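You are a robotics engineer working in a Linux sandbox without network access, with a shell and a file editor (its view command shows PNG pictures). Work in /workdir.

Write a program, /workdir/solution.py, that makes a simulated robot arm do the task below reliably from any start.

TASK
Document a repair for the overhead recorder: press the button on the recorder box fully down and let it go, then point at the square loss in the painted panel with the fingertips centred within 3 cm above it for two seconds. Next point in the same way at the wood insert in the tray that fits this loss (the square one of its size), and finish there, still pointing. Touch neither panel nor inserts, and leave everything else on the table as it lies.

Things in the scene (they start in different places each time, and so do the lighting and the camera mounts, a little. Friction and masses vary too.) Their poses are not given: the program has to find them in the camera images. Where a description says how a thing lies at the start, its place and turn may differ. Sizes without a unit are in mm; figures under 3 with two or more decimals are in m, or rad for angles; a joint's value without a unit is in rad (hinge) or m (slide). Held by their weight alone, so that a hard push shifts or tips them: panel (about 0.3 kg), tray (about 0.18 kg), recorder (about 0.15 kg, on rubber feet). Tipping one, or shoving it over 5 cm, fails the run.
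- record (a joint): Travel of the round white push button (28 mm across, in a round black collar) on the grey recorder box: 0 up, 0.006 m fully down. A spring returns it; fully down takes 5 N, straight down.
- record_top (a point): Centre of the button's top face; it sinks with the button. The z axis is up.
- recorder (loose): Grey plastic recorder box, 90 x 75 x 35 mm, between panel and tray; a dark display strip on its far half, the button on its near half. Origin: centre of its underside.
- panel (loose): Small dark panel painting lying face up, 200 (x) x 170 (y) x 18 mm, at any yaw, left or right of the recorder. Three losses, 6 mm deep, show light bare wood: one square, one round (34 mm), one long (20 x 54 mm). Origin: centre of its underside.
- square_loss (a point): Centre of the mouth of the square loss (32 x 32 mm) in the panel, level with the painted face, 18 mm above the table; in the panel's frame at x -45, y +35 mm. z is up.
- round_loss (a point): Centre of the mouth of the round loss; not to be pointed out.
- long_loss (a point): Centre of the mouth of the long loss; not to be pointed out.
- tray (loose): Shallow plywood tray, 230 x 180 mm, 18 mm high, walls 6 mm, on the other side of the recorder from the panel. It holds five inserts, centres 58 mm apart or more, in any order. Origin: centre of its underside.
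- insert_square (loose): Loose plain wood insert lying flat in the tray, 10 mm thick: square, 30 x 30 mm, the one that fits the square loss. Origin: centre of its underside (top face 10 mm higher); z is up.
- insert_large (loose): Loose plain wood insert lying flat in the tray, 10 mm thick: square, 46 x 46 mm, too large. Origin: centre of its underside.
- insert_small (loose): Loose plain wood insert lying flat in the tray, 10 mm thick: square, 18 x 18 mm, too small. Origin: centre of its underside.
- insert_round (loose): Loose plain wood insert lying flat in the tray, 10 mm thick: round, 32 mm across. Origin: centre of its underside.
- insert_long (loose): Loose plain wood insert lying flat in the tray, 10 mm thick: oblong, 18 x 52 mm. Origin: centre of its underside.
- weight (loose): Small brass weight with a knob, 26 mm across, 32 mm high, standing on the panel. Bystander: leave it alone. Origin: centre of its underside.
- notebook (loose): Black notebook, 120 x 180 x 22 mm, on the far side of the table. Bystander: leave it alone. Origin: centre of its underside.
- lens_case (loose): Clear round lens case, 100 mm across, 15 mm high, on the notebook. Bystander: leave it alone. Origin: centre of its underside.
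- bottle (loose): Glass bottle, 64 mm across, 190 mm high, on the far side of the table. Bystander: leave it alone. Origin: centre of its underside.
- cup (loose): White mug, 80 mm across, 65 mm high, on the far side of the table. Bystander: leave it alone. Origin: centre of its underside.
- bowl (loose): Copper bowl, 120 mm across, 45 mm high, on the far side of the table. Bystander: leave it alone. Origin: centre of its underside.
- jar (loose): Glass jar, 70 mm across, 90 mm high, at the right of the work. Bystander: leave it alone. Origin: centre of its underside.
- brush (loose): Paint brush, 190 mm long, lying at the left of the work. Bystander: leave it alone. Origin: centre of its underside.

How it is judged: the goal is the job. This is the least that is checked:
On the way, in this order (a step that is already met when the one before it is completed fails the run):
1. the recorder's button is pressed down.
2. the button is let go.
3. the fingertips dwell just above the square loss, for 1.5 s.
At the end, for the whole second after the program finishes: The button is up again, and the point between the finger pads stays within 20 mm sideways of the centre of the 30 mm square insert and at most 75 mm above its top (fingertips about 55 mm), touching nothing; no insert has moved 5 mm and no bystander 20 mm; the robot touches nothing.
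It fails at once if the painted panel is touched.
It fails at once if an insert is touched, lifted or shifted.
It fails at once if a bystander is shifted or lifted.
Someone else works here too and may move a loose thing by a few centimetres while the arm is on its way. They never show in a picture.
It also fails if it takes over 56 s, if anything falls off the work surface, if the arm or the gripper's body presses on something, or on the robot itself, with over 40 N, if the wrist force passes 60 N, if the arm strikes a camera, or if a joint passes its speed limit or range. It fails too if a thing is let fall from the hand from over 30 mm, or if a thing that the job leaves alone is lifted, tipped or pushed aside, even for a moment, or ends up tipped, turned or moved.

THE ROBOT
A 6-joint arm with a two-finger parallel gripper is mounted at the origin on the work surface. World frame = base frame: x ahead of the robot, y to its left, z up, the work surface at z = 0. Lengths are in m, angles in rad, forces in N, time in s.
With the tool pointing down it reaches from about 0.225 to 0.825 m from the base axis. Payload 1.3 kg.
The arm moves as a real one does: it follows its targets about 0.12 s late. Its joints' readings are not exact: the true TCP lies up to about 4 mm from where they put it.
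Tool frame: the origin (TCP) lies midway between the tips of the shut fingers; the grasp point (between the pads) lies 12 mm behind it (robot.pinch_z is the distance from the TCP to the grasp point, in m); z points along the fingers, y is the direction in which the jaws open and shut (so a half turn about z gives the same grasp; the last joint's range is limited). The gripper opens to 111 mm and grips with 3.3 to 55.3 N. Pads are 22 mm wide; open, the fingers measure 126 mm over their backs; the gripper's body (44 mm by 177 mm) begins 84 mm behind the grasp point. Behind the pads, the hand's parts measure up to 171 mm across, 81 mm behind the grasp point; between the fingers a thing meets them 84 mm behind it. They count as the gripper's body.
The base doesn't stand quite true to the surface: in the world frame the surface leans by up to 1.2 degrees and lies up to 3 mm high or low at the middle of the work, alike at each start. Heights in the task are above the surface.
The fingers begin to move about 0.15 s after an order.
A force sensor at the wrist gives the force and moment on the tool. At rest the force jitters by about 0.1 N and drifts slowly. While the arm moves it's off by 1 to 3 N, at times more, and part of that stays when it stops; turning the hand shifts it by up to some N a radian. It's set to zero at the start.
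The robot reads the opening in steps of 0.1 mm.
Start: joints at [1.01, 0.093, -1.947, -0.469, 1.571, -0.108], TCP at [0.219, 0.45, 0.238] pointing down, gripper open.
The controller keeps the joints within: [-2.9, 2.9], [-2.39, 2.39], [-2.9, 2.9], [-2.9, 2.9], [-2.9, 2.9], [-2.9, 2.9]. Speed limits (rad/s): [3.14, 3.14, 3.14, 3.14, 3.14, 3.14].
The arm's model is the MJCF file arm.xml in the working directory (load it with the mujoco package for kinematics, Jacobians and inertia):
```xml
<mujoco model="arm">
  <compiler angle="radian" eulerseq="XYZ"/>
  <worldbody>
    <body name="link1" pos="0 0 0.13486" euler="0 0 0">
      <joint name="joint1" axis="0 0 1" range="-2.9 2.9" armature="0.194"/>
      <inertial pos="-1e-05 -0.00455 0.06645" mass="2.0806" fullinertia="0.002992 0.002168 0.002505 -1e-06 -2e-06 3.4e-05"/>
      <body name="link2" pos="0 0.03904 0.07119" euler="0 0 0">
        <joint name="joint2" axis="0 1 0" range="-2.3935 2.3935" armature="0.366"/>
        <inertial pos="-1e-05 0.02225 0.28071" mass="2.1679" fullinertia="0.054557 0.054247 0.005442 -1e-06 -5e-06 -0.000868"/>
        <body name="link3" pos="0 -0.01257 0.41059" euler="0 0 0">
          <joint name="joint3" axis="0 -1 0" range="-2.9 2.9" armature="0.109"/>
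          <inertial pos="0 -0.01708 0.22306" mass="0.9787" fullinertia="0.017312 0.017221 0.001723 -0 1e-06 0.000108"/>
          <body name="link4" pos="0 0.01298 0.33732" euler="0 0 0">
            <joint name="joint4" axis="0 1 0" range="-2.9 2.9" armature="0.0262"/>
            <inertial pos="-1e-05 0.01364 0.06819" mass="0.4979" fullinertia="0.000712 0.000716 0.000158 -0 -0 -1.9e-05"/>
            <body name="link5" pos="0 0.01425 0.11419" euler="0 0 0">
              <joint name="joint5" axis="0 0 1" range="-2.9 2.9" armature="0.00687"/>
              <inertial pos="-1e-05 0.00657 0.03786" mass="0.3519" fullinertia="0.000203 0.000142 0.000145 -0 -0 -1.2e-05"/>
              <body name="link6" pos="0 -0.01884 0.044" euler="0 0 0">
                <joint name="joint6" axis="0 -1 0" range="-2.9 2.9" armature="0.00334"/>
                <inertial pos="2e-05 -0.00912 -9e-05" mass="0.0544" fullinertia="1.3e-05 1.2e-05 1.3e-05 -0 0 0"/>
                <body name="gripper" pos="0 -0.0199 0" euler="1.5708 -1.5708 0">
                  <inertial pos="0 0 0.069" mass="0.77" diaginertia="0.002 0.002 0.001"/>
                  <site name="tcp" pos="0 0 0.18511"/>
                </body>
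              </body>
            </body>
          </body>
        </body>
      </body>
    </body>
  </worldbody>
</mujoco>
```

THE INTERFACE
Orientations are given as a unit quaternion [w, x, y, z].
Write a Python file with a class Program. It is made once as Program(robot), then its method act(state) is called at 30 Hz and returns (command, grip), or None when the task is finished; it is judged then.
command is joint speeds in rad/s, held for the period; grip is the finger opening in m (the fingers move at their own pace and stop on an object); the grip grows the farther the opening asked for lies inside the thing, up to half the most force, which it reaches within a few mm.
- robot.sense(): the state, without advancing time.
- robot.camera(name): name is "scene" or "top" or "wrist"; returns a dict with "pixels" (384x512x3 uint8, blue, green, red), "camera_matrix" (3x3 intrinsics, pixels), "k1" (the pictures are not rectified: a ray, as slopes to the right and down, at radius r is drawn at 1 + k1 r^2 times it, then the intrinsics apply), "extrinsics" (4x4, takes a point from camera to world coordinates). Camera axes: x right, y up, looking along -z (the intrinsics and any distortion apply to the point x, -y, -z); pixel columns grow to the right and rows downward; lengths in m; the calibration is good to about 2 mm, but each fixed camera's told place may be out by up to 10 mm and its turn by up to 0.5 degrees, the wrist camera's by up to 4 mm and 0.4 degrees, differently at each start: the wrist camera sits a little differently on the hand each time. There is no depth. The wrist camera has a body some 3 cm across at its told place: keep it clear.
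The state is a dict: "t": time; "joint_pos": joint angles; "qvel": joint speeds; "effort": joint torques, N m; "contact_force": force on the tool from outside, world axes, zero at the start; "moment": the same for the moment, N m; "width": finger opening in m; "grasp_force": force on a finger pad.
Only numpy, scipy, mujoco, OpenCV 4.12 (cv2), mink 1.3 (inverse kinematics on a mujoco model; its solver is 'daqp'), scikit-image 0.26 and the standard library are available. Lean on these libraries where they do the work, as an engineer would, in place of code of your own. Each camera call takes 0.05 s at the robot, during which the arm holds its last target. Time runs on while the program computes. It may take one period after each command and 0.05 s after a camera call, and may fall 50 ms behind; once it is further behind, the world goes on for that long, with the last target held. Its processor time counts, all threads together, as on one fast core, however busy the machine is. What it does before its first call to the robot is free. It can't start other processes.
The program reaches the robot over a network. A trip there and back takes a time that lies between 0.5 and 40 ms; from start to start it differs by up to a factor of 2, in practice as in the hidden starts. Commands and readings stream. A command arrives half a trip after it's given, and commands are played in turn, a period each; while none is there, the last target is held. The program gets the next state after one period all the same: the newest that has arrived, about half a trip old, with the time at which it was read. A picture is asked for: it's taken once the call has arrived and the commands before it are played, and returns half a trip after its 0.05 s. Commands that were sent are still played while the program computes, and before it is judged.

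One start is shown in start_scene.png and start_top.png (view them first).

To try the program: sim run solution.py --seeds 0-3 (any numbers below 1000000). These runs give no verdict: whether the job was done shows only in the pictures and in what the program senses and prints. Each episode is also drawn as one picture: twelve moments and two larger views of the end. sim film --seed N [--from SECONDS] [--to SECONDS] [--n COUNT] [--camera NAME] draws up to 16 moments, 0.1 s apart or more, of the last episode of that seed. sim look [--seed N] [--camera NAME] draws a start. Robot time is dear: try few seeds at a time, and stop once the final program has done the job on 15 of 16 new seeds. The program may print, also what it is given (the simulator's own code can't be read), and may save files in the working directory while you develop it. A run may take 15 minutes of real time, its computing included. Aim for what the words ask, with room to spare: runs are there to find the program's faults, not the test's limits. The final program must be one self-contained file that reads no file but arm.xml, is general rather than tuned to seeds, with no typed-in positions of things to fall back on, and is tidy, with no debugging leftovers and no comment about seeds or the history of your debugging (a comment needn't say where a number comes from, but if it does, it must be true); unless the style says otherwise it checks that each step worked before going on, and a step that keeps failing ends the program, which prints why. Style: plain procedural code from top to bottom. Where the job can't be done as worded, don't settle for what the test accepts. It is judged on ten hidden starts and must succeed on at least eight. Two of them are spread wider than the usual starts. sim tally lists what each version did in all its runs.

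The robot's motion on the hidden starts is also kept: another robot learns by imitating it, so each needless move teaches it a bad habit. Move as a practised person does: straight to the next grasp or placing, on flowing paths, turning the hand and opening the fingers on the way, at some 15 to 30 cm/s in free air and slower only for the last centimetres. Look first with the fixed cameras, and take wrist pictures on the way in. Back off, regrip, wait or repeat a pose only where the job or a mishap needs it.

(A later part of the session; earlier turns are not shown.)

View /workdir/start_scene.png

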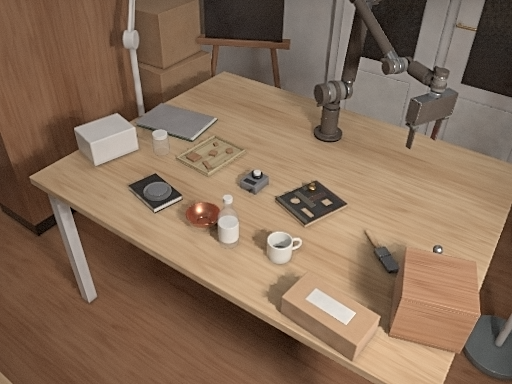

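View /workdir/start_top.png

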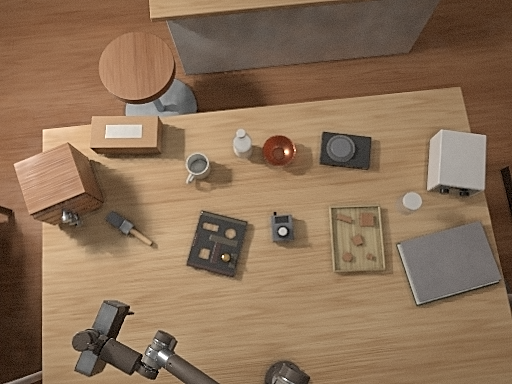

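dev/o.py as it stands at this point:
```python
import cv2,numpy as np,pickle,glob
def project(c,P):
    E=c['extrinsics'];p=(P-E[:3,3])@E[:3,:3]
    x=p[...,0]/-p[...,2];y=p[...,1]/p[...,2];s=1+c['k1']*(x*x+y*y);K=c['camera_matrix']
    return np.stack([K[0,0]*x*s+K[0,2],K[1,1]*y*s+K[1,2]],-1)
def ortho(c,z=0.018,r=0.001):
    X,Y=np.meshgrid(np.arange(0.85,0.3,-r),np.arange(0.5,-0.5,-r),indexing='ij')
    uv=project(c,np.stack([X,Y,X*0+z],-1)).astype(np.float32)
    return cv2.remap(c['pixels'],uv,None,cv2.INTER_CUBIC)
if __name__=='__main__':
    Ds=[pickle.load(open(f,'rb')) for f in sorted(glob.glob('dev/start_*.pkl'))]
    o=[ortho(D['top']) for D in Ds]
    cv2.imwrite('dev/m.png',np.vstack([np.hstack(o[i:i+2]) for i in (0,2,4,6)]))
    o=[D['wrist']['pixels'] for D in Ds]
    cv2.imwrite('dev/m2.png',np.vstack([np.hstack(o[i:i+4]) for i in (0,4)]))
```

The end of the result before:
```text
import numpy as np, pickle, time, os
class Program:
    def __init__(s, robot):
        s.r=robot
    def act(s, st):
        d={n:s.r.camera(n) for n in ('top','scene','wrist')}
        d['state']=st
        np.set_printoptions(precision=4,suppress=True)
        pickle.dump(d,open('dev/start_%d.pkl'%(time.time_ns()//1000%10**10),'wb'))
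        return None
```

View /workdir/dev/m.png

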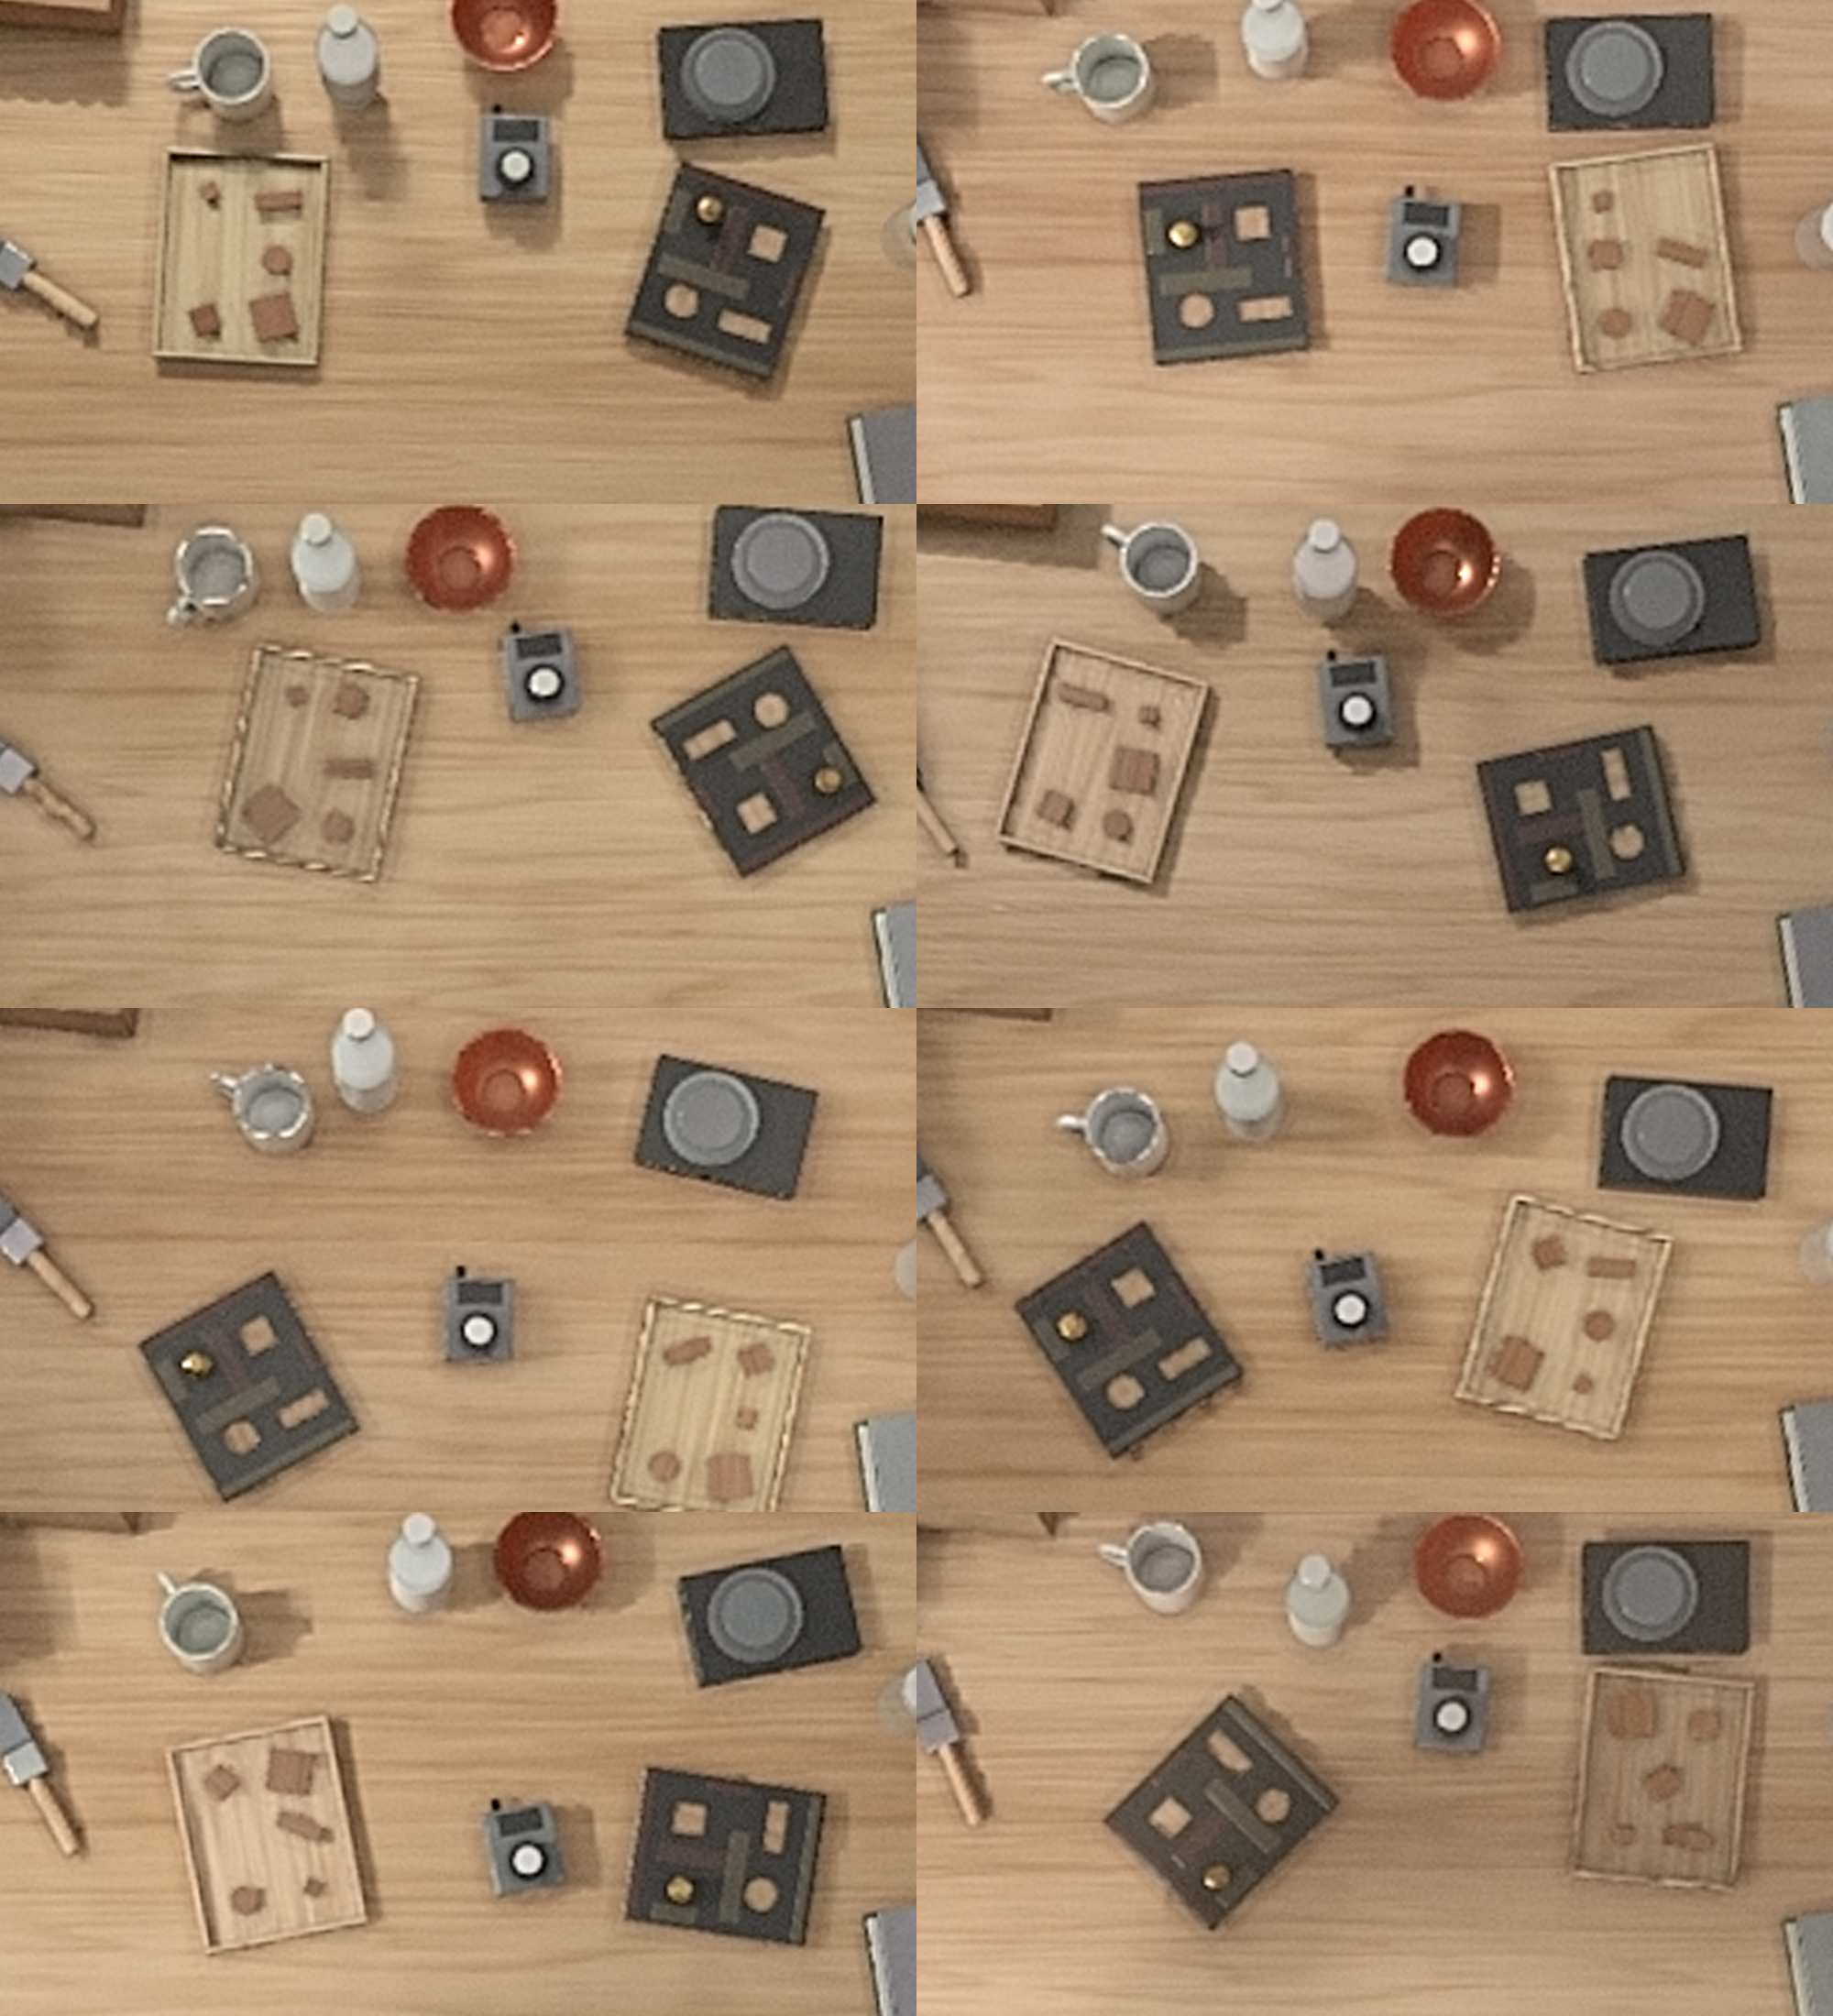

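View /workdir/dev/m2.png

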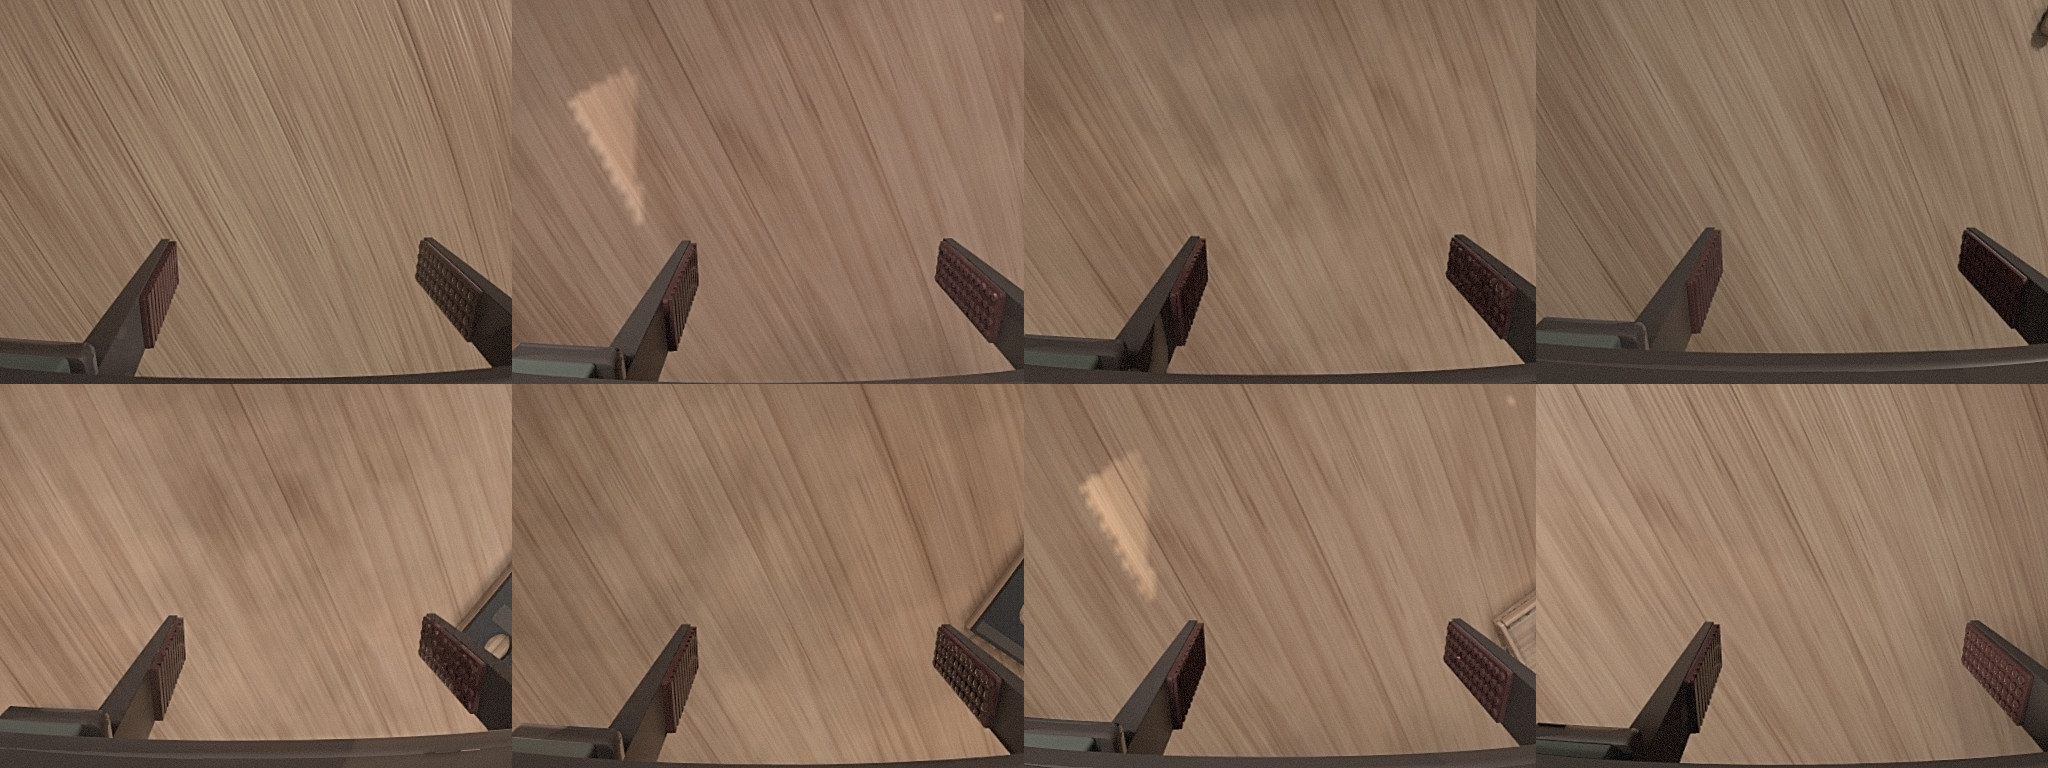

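```bash
cd /workdir; cat > dev/o2.py <<'E'
from o import *
Ds=[pickle.load(open(f,'rb')) for f in sorted(glob.glob('dev/start_*.pkl'))]
out=[]
for D in Ds:
    o=ortho(D['top'],r=0.002).astype(np.float32)+4
    L=np.log(o); red=cv2.GaussianBlur(L[...,2]-L[...,1],(0,0),1.2)
    f=red-cv2.medianBlur(np.clip(red*400,0,255).astype(np.uint8),41)/400
    g=cv2.GaussianBlur(L[...,1],(0,0),1); g=g-cv2.medianBlur(np.clip(g*45,0,255).astype(np.uint8),41)/45
    out.append(np.hstack([np.clip(red*600-30,0,255),np.clip(128+f*1000,0,255),np.clip(128-g*300,0,255)]))
cv2.imwrite('dev/m.png',np.vstack(out).astype(np.uint8))
cv2.imwrite('dev/m2.png',cv2.resize(np.vstack([D['scene']['pixels'][120:260,150:370] for D in Ds[:2]]),None,fx=5,fy=5,interpolation=cv2.INTER_CUBIC))
E
python dev/o2.py
```

View /workdir/dev/m.png

View /workdir/dev/m2.png

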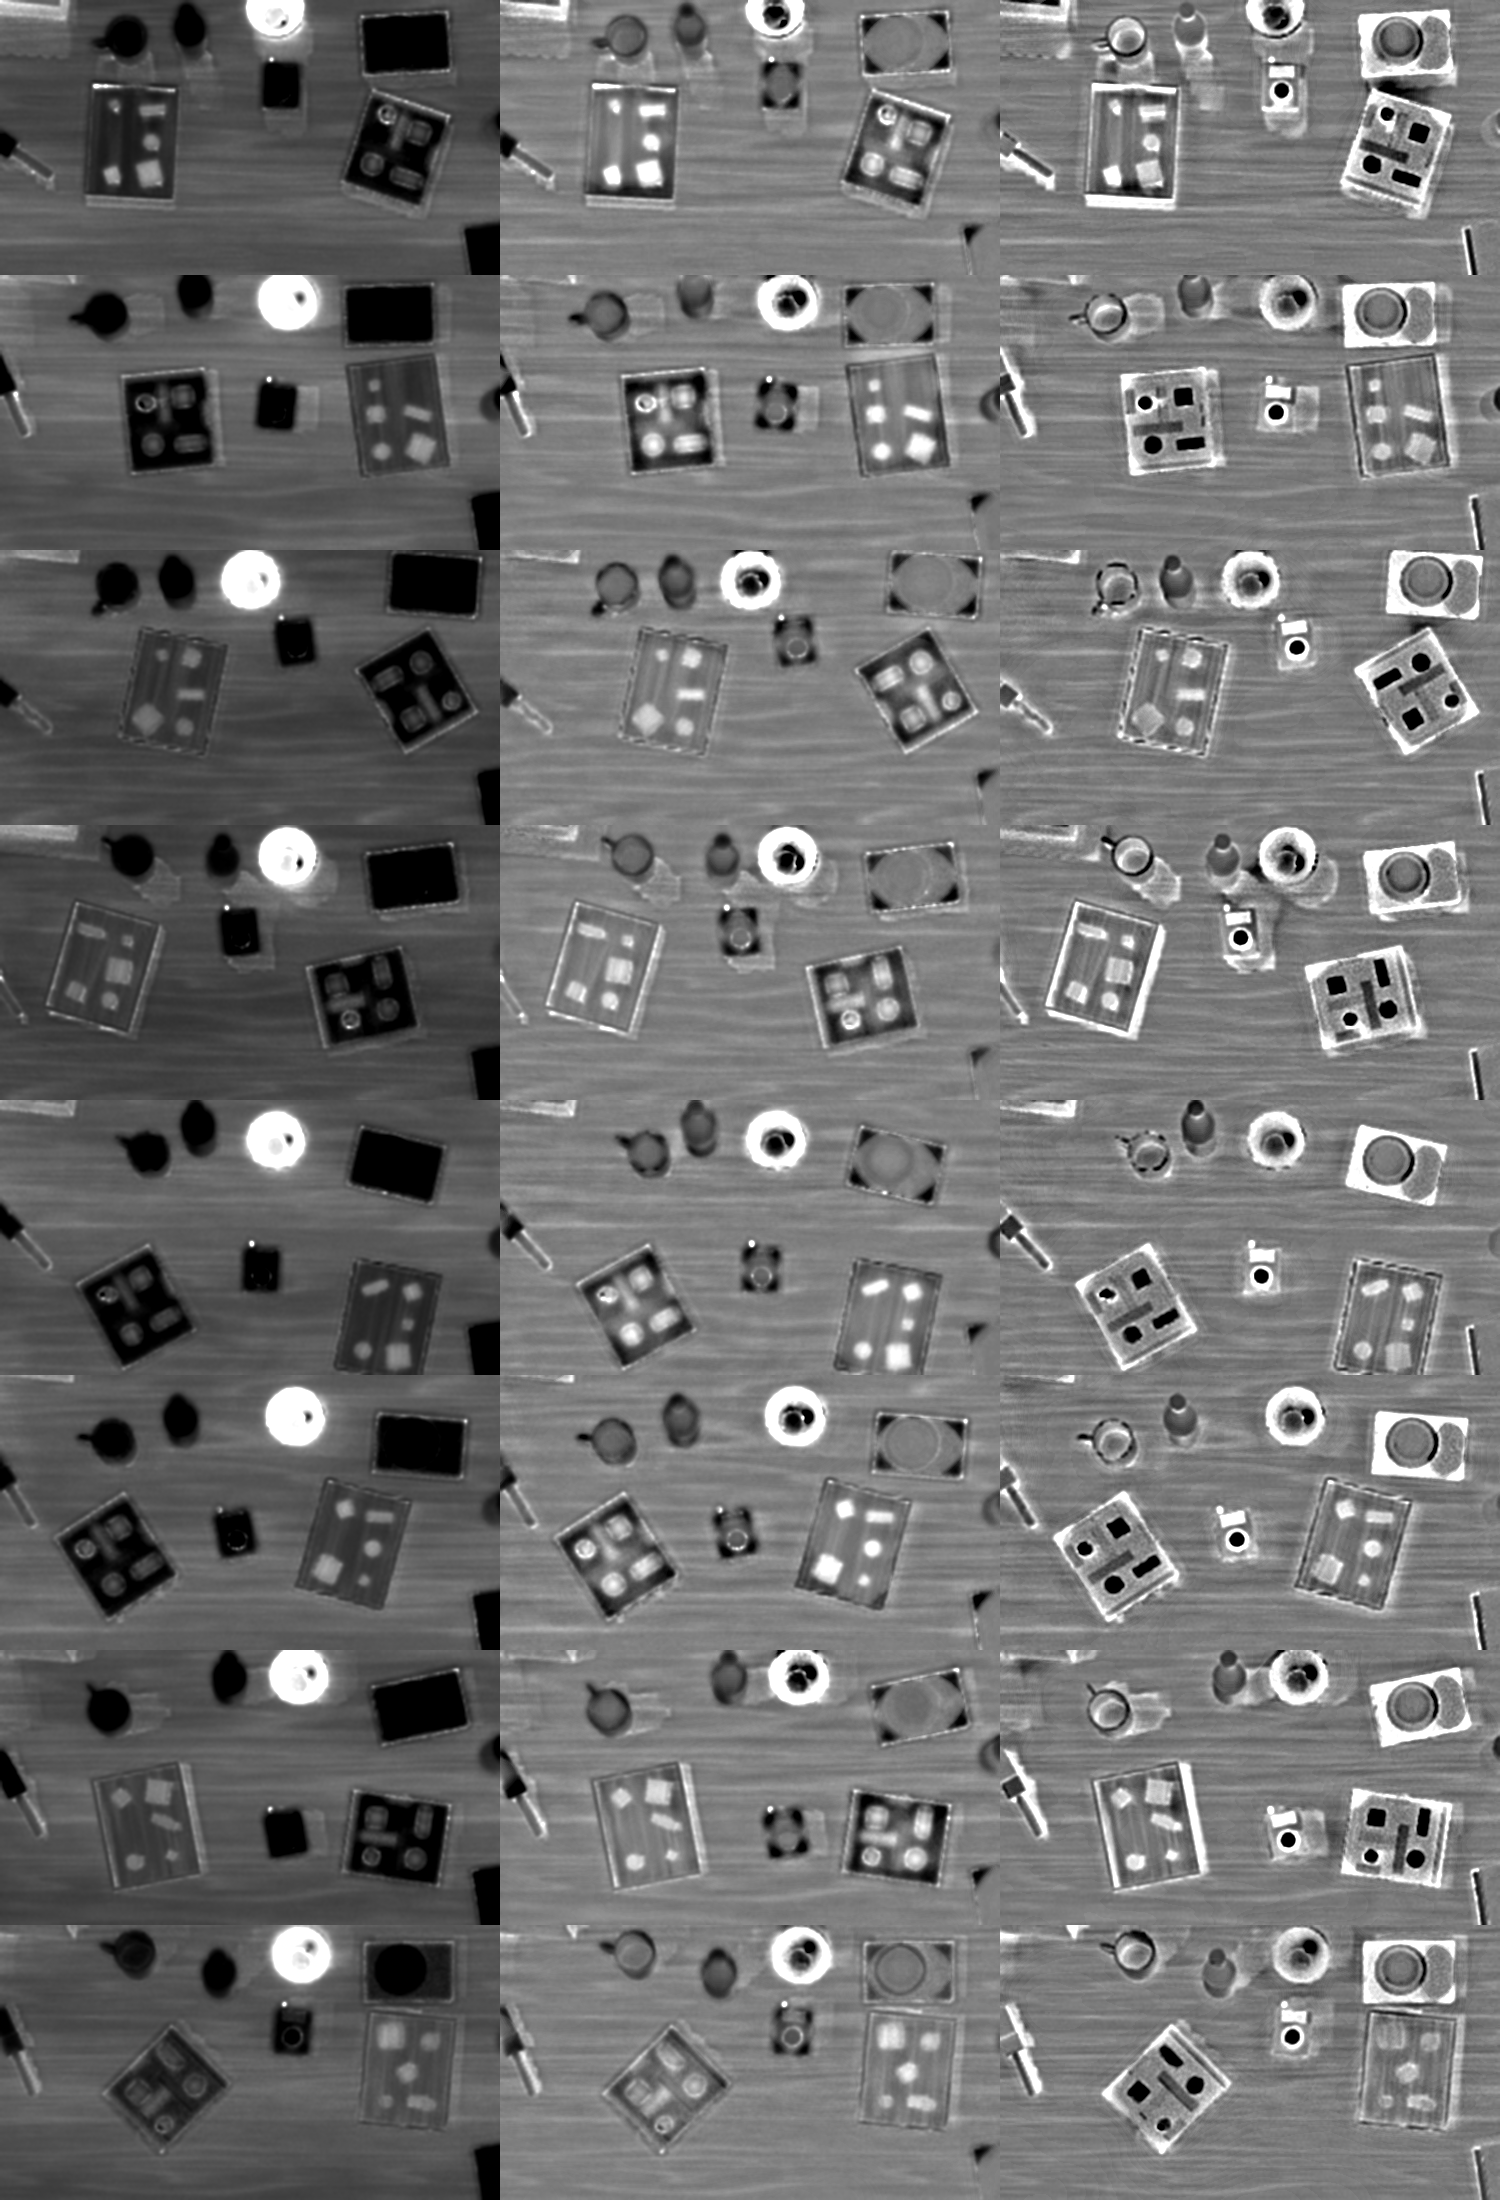

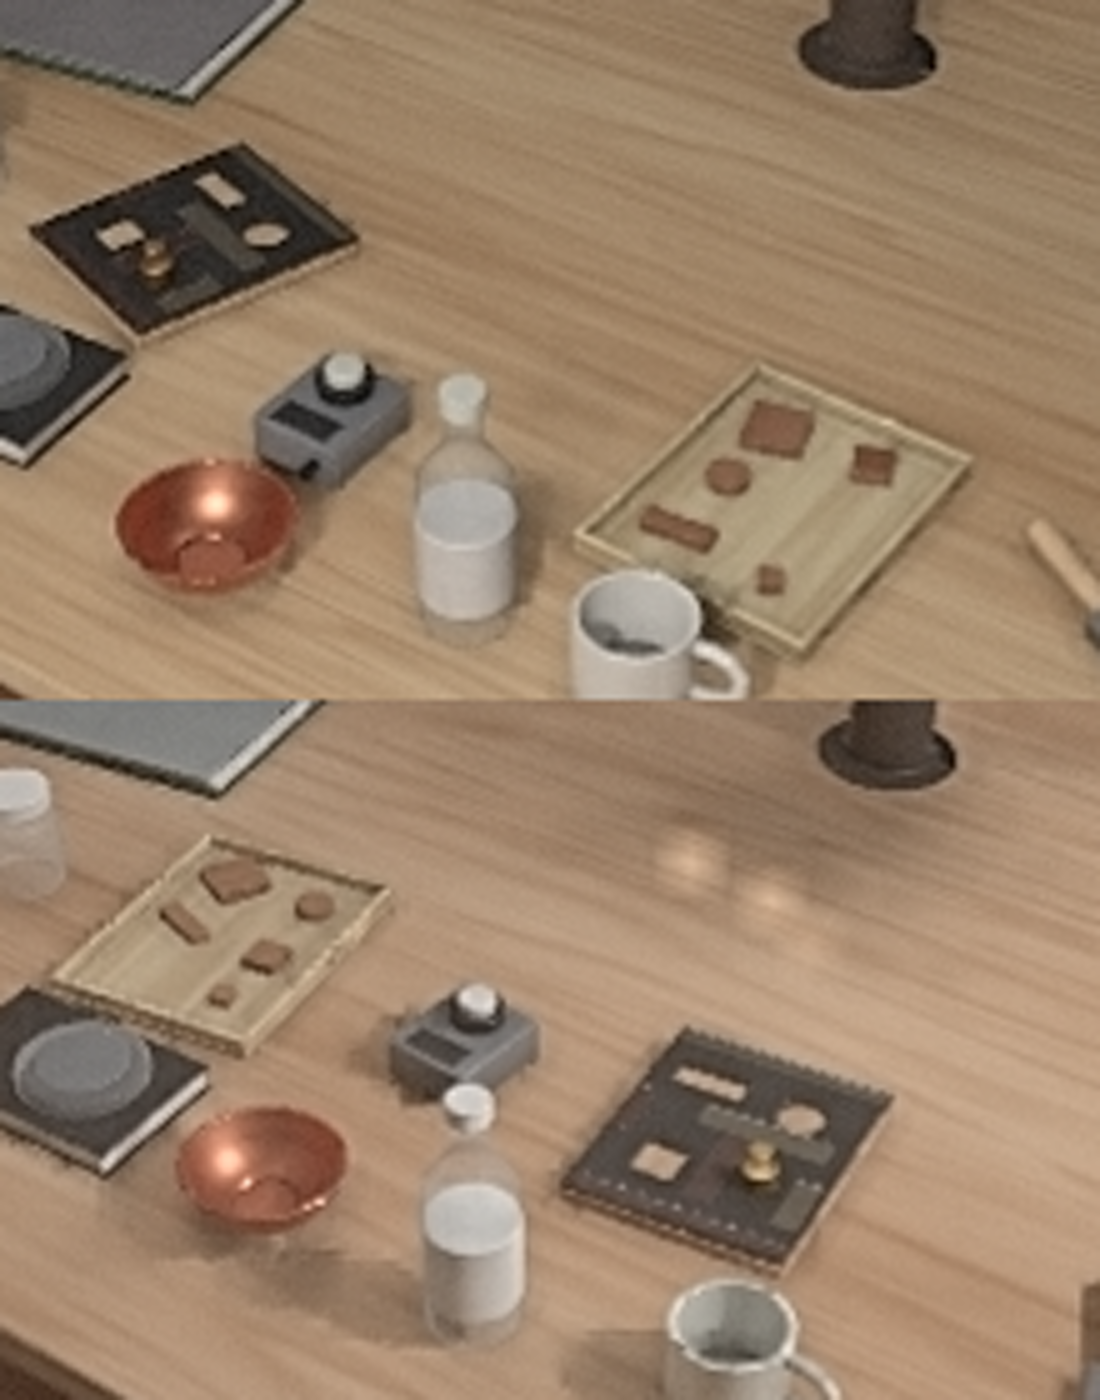

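```bash
cd /workdir; cat > dev/lay.py <<'E'
from o import *
Ds=[pickle.load(open(f,'rb')) for f in sorted(glob.glob('dev/start_*.pkl'))]
for D in Ds:
    o=ortho(D['top'],z=0.016); g=cv2.GaussianBlur(o[...,2],(0,0),1.5)
    dark=(g<0.62*np.median(g)).astype(np.uint8)
    cs,h=cv2.findContours(dark,cv2.RETR_CCOMP,cv2.CHAIN_APPROX_NONE)
    for i,c in enumerate(cs):
        kids=[cs[j] for j in range(len(cs)) if h[0,j,3]==i and cv2.contourArea(cs[j])>300]
        if len(kids)>=3:
            (cx,cy),(w,hh),a=cv2.minAreaRect(c)
            a=np.radians(a+(0 if w>hh else 90)); R=np.array([[np.cos(a),np.sin(a)],[np.sin(a),-np.cos(a)]])
            print(round(w),round(hh),[(np.round(R@(k[:,0].mean(0)-[cx,cy])).tolist(),int(cv2.contourArea(k))) for k in kids])
E
python dev/lay.py; for s in $(seq 10 49); do sim look --seed $s --camera top >/dev/null; done; ls pics | wc -l;  python -c "
import cv2,numpy as np
ims=[cv2.imread(f'pics/look_{i}.png')[100:330,90:450] for i in range(10,50)]
cv2.imwrite('dev/m.png',np.vstack([np.hstack(ims[i:i+5]) for i in range(0,40,5)]))
"
```

View /workdir/dev/m.png

```text
179 219 [([44.0, 34.0], 1160), ([39.0, -40.0], 972), ([-51.0, 29.0], 1131), ([-67.0, -45.0], 500)]
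201 177 [([49.0, 37.0], 1324), ([44.0, -38.0], 1109), ([-40.0, -45.0], 604), ([-45.0, 32.0], 1254)]
203 175 [([44.0, -35.0], 1181), ([52.0, 50.0], 497), ([-51.0, -39.0], 1246), ([-45.0, 35.0], 1053)]
185 207 [([38.0, 30.0], 542), ([-40.0, 28.0], 934), ([50.0, -42.0], 1083), ([-45.0, -47.0], 1111)]
203 172 [([44.0, -34.0], 1010), ([48.0, 40.0], 1249), ([-52.0, -40.0], 471), ([-45.0, 35.0], 1138)]
216 176 [([39.0, -35.0], 1024), ([44.0, 40.0], 1170), ([-53.0, -45.0], 613), ([-51.0, 35.0], 1197)]
203 175 [([43.0, -36.0], 922), ([-46.0, -44.0], 479), ([-47.0, 33.0], 1054), ([47.0, 40.0], 1076)]
126 187 [([60.0, -9.0], 327), ([17.0, -3.0], 2607), ([-6.0, -28.0], 714)]
172 202 [([57.0, 47.0], 489), ([48.0, -36.0], 1368), ([-43.0, 34.0], 1013), ([-48.0, -42.0], 1298), ([-84.0, -31.0], 669)]
49
```

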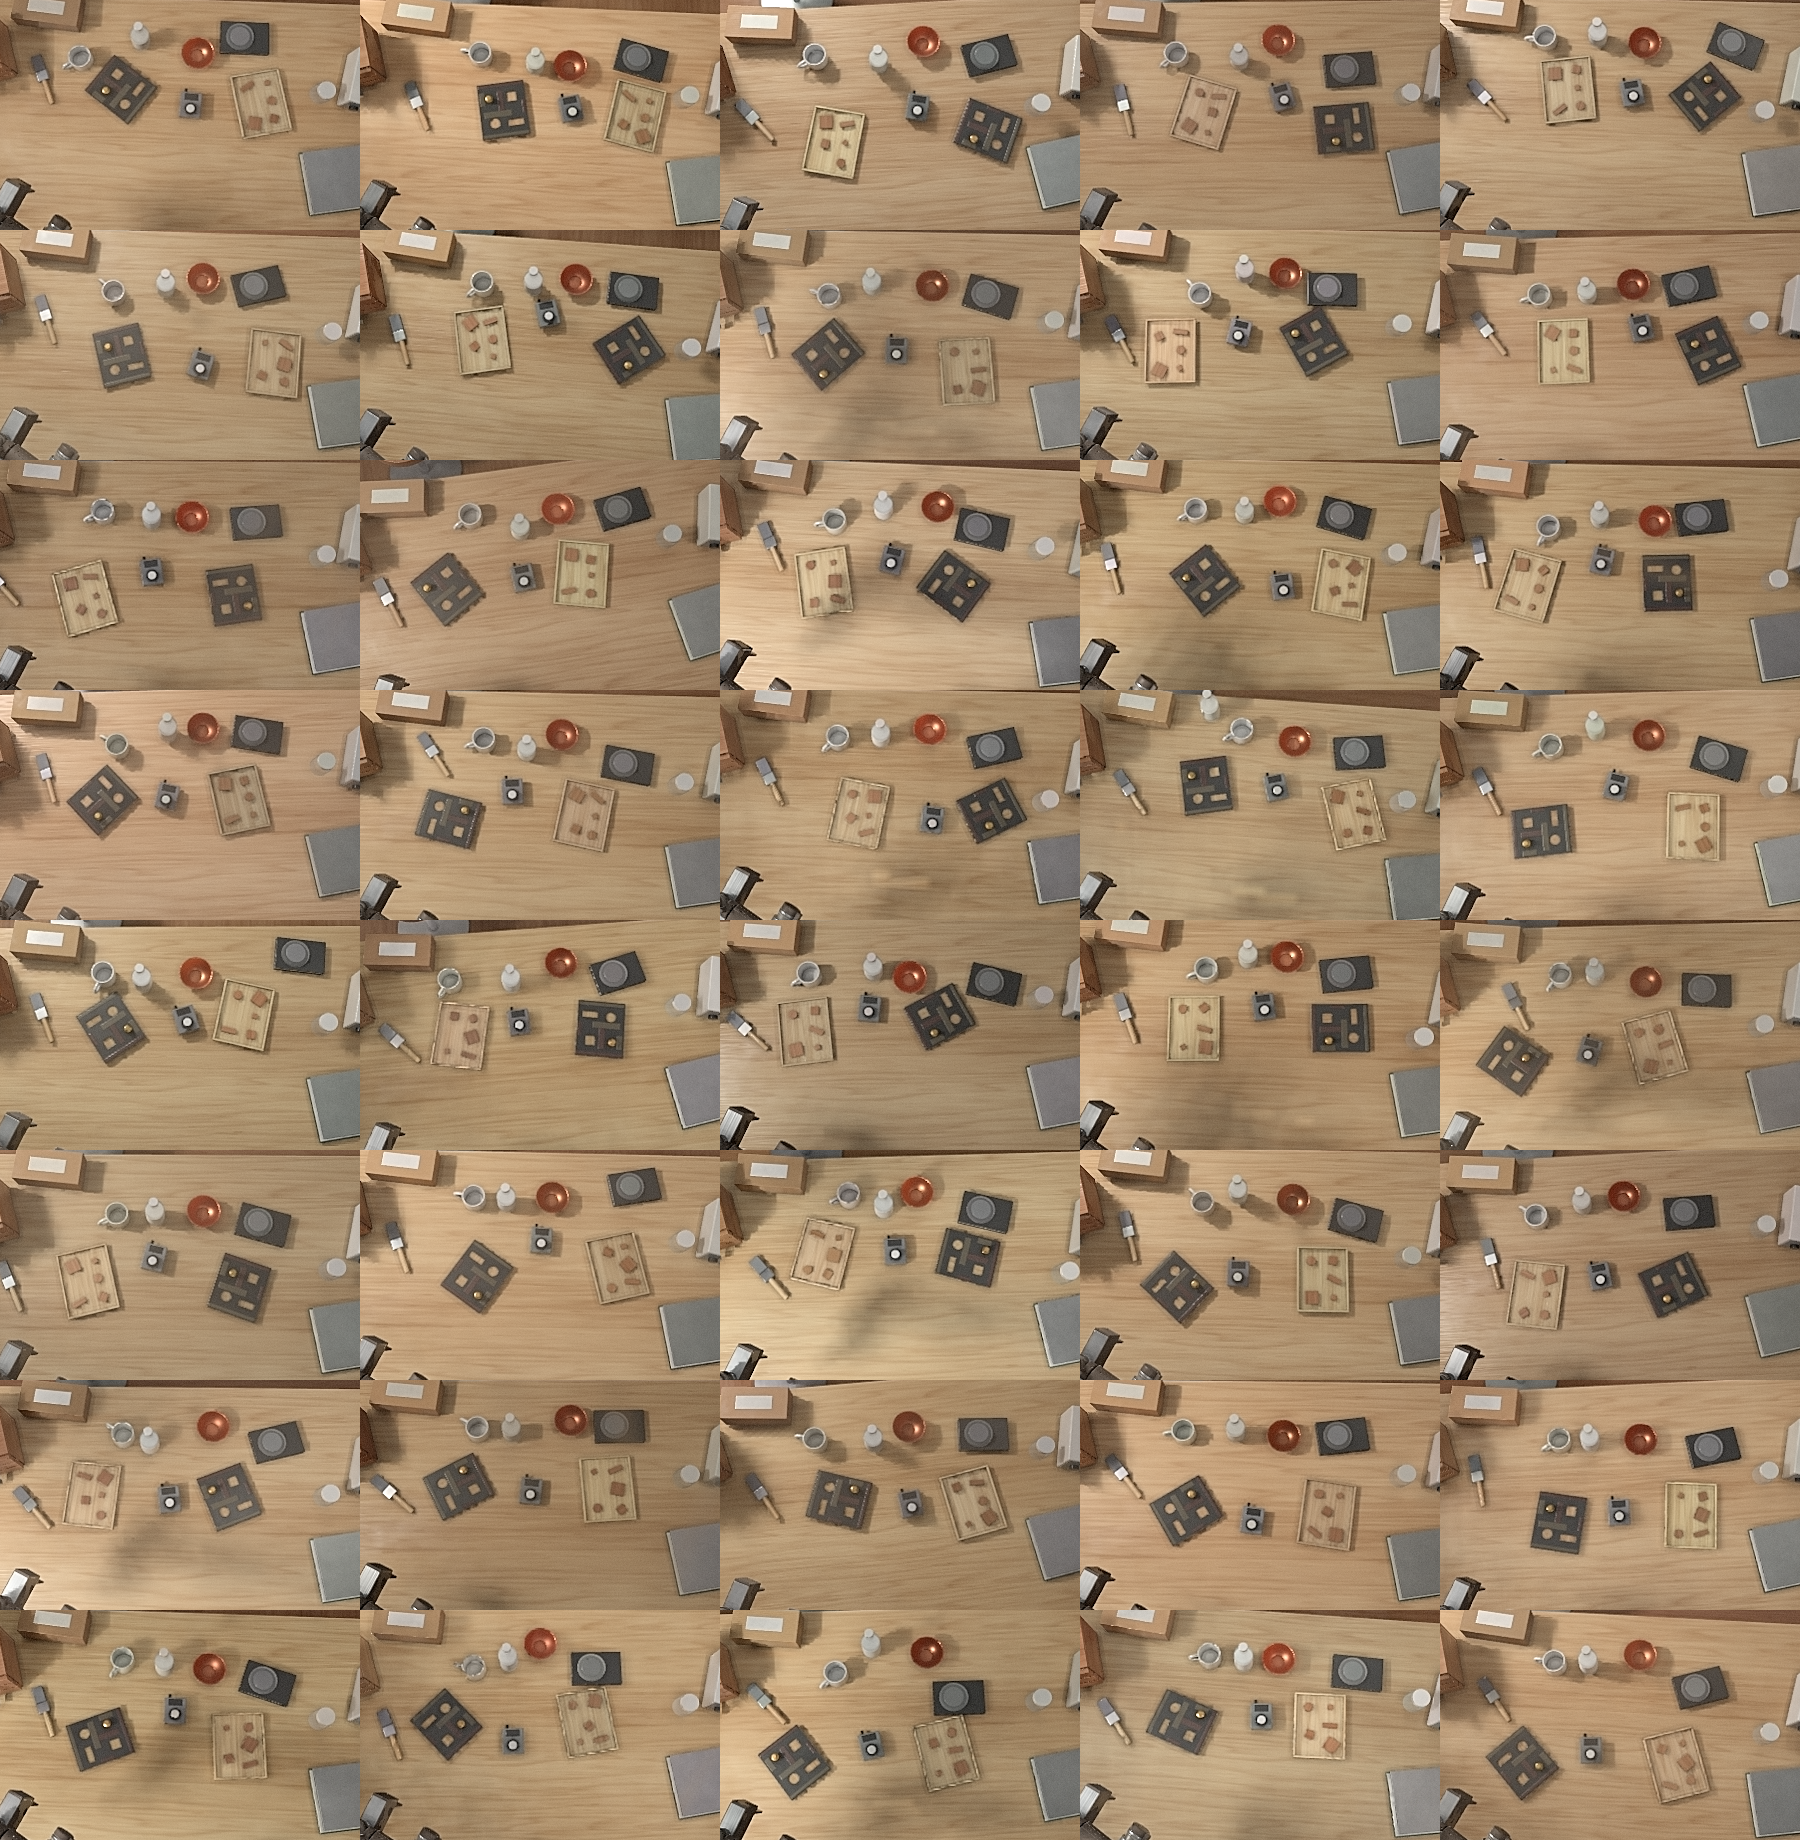

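```bash
cd /workdir; cat > dev/v1.py <<'E'
from types import SimpleNamespace
import cv2, mink, mujoco, numpy as np
cv2.setNumThreads(1)
DT=1/30
def project(c,P):
    E=c['extrinsics'];p=(P-E[:3,3])@E[:3,:3]
    x=p[...,0]/-p[...,2];y=p[...,1]/p[...,2];s=1+c['k1']*(x*x+y*y);K=c['camera_matrix']
    return np.stack([K[0,0]*x*s+K[0,2],K[1,1]*y*s+K[1,2]],-1)
def grid(half,step):
    return np.meshgrid(*[np.arange(-round(h/step),round(h/step)+1)*step for h in half],indexing='ij')
def view(c,centre,half,step):
    X,Y=grid(half,step);P=np.stack([X,Y,0*X],-1)+centre
    return np.log(cv2.remap(c['pixels'],project(c,P).astype(np.float32),None,cv2.INTER_LINEAR,borderMode=cv2.BORDER_REPLICATE).astype(np.float32)+8),P
def box(x,y,a,b): return np.maximum(abs(x)-a/2,abs(y)-b/2)
def survey(c):
    L,P=view(c,np.array([.55,0,.047]),(.25,.3),.002);X,Y=grid((.022,.022),.002);r=np.hypot(X,Y)
    k=(r<.012)/(r<.012).sum()-((r>.016)&(r<.021))/((r>.016)&(r<.021)).sum()
    s=cv2.filter2D(L[...,0],-1,k);b=P[np.unravel_index(s.argmax(),s.shape)]
    L,P=view(c,np.array([.55,0,.018]),(.35,.55),.004);X,Y=grid((.14,.14),.004);g=L.mean(2);best=(-9,)
    for a in np.radians(np.arange(0,360,7.5)):
        x=X*np.cos(a)+Y*np.sin(a);y=-X*np.sin(a)+Y*np.cos(a)
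        h=(box(x+.045,y-.035,.032,.032)<0)|(np.hypot(x-.045,y+.035)<.017)|(box(x-.05,y-.04,.02,.054)<0)
        o=box(x,y,.2,.17);d=(o<0)&~h;m=(o>0)&(o<.012)
        s=cv2.filter2D(g,-1,.6*h/h.sum()+.4*m/m.sum()-d/d.sum())
        if s.max()>best[0]: best=(s.max(),P[np.unravel_index(s.argmax(),s.shape)]+[-.045*np.cos(a)-.035*np.sin(a),-.045*np.sin(a)+.035*np.cos(a),0])
    l=best[1]
    L,P=view(c,np.array([.53,b[1]-np.sign(l[1]-b[1])*.27,.015]),(.19,.19),.002);X,Y=grid((.036,.036),.002);best=(-9,)
    f=np.minimum(L[...,2]-L[...,1],.5)
    for a in np.radians(np.arange(0,90,15)):
        o=box(X*np.cos(a)+Y*np.sin(a),-X*np.sin(a)+Y*np.cos(a),.03,.03)
        s=cv2.matchTemplate(f,np.clip(.5-o/.003,0,1).astype(np.float32),cv2.TM_CCOEFF_NORMED,mask=(o<.01).astype(np.float32))
        if s.max()>best[0]: best=(s.max(),P[18:,18:][np.unravel_index(s.argmax(),s.shape)])
    return b,l,best[1]
def pose(p,yaw):
    c,s=np.cos(yaw),np.sin(yaw)
    return mink.SE3.from_rotation_and_translation(mink.SO3.from_matrix(np.array([[c,s,0],[s,-c,0],[0,0,-1.]])),np.array(p))
def step(A,p,yaw):
    q=A.cfg.q.copy();A.task.set_target(pose(p,yaw))
    for _ in range(2): A.cfg.integrate_inplace(mink.solve_ik(A.cfg,[A.task],DT,'daqp',damping=1e-6),DT)
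    A.p,A.yaw=np.array(p),yaw
    A.state=yield np.clip((A.cfg.q-q)/DT,-2,2),0.0
def travel(A,B,h0,h1,looks):
    u=np.linspace(0,1,200)[:,None];up=np.array([0,0,1.]);P0=A.p;y0=A.yaw;y1=np.arctan2(B[1],B[0])
    C=(1-u)**3*P0+3*u*(1-u)**2*(P0+up*h0)+3*u*u*(1-u)*(B+up*h1)+u**3*B
    S=np.r_[0,np.cumsum(np.linalg.norm(np.diff(C,axis=0),axis=1))]
    n=int((S[-1]/.27+.7)/DT);t=np.arange(1,n+1)*DT
    v=np.sin(np.pi/2*np.minimum(t/.5,1))**2*np.sin(np.pi/2*np.minimum((t[-1]-t)/.9,1))**2
    s=np.cumsum(v)/v.sum()*S[-1];looks=list(looks)
    for k in s:
        w=np.interp(k,S,u[:,0]);w=w*w*(3-2*w)
        yield from step(A,[np.interp(k,S,C[:,i]) for i in range(3)],y0+(y1-y0)*w)
        if looks and S[-1]-k<looks[0]: looks.pop(0);A.robot.camera('wrist')
def hold(A,T):
    for _ in range(int(T/DT)): yield from step(A,A.p,A.yaw)
def job(robot):
    m=mujoco.MjModel.from_xml_path('arm.xml')
    A=SimpleNamespace(robot=robot,cfg=mink.Configuration(m),task=mink.FrameTask('tcp','site',1.,.3))
    A.state=yield
    top=robot.camera('top');robot.camera('scene');robot.camera('wrist')
    b,l,i=survey(top);print(b,l,i)
    A.cfg.update(robot.sense()['joint_pos']);T=A.cfg.get_transform_frame_to_world('tcp','site');A.p=T.translation();R=T.rotation().as_matrix();A.yaw=np.arctan2(R[1,0],R[0,0])
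    up=np.array([0,0,1.])
    yield from travel(A,b+.03*up,0,.14,[.3,.17,.07,.02]);yield from hold(A,.6);robot.camera('wrist')
    f0=A.state['contact_force'][2]
    while A.p[2]>.02:
        f=A.state['contact_force'][2]-f0
        if f>9: break
        yield from step(A,A.p-up*DT*(.015 if f<3 else .006),A.yaw)
    yield from hold(A,.5);robot.camera('wrist')
    yield from travel(A,l+.025*up,.12,.16,[.2,.14,.08,.03]);yield from hold(A,.6);robot.camera('wrist');yield from hold(A,.6)
    yield from travel(A,i+.025*up,.16,.16,[.3,.2,.14,.08,.03]);yield from hold(A,.6);robot.camera('wrist')
class Program:
    def __init__(s,robot): s.g=job(robot);next(s.g)
    def act(s,st):
        try: return s.g.send(st)
        except StopIteration: return None
E
cat > dev/wrap.py <<'E'

import pickle as _pk, time as _tm
_P=Program
class _R:
    def __init__(s,r,log): s.r=r;s.log=log;s.pinch_z=r.pinch_z
    def sense(s): return s.r.sense()
    def camera(s,n):
        c=s.r.camera(n);s.log['pics'].append((n,len(s.log['states']),c));return c
class Program:
    def __init__(s,robot):
        s.log=dict(pics=[],states=[],cmds=[],cpu=[]);s.p=_P(_R(robot,s.log))
    def act(s,st):
        s.log['states'].append(st);t=_tm.process_time();o=s.p.act(st);s.log['cpu'].append(_tm.process_time()-t);s.log['cmds'].append(o)
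        if o is None:
            n='dev/run_%d.pkl'%(_tm.time_ns()//10**6);print(n);_pk.dump(s.log,open(n,'wb'))
        return o
E
cat > dev/t1.py <<'E'
from v1 import *
import pickle,glob,time
for f in sorted(glob.glob('dev/start_*.pkl')):
    t=time.time();print(np.round(survey(pickle.load(open(f,'rb'))['top']),3).tolist(),time.time()-t)
E
python dev/t1.py
```

```text
[[0.662, -0.06, 0.047], [0.588, -0.333, 0.018], [0.566, 0.198, 0.015]] 0.1674489974975586
[[0.57, -0.05, 0.047], [0.607, 0.135, 0.018], [0.498, -0.264, 0.015]] 0.14871525764465332
[[0.648, -0.09, 0.047], [0.514, -0.324, 0.018], [0.496, 0.132, 0.015]] 0.1529080867767334
[[0.618, 0.02, 0.047], [0.528, -0.171, 0.018], [0.5, 0.28, 0.015]] 0.15132641792297363
[[0.494, -0.022, 0.047], [0.494, 0.22, 0.018], [0.468, -0.324, 0.015]] 0.15737009048461914
[[0.518, 0.028, 0.047], [0.546, 0.26, 0.018], [0.584, -0.19, 0.015]] 0.15567612648010254
[[0.468, -0.074, 0.047], [0.515, -0.252, 0.018], [0.556, 0.258, 0.015]] 0.15142822265625
[[0.622, -0.082, 0.047], [0.515, 0.225, 0.018], [0.556, -0.316, 0.015]] 0.15183687210083008
```

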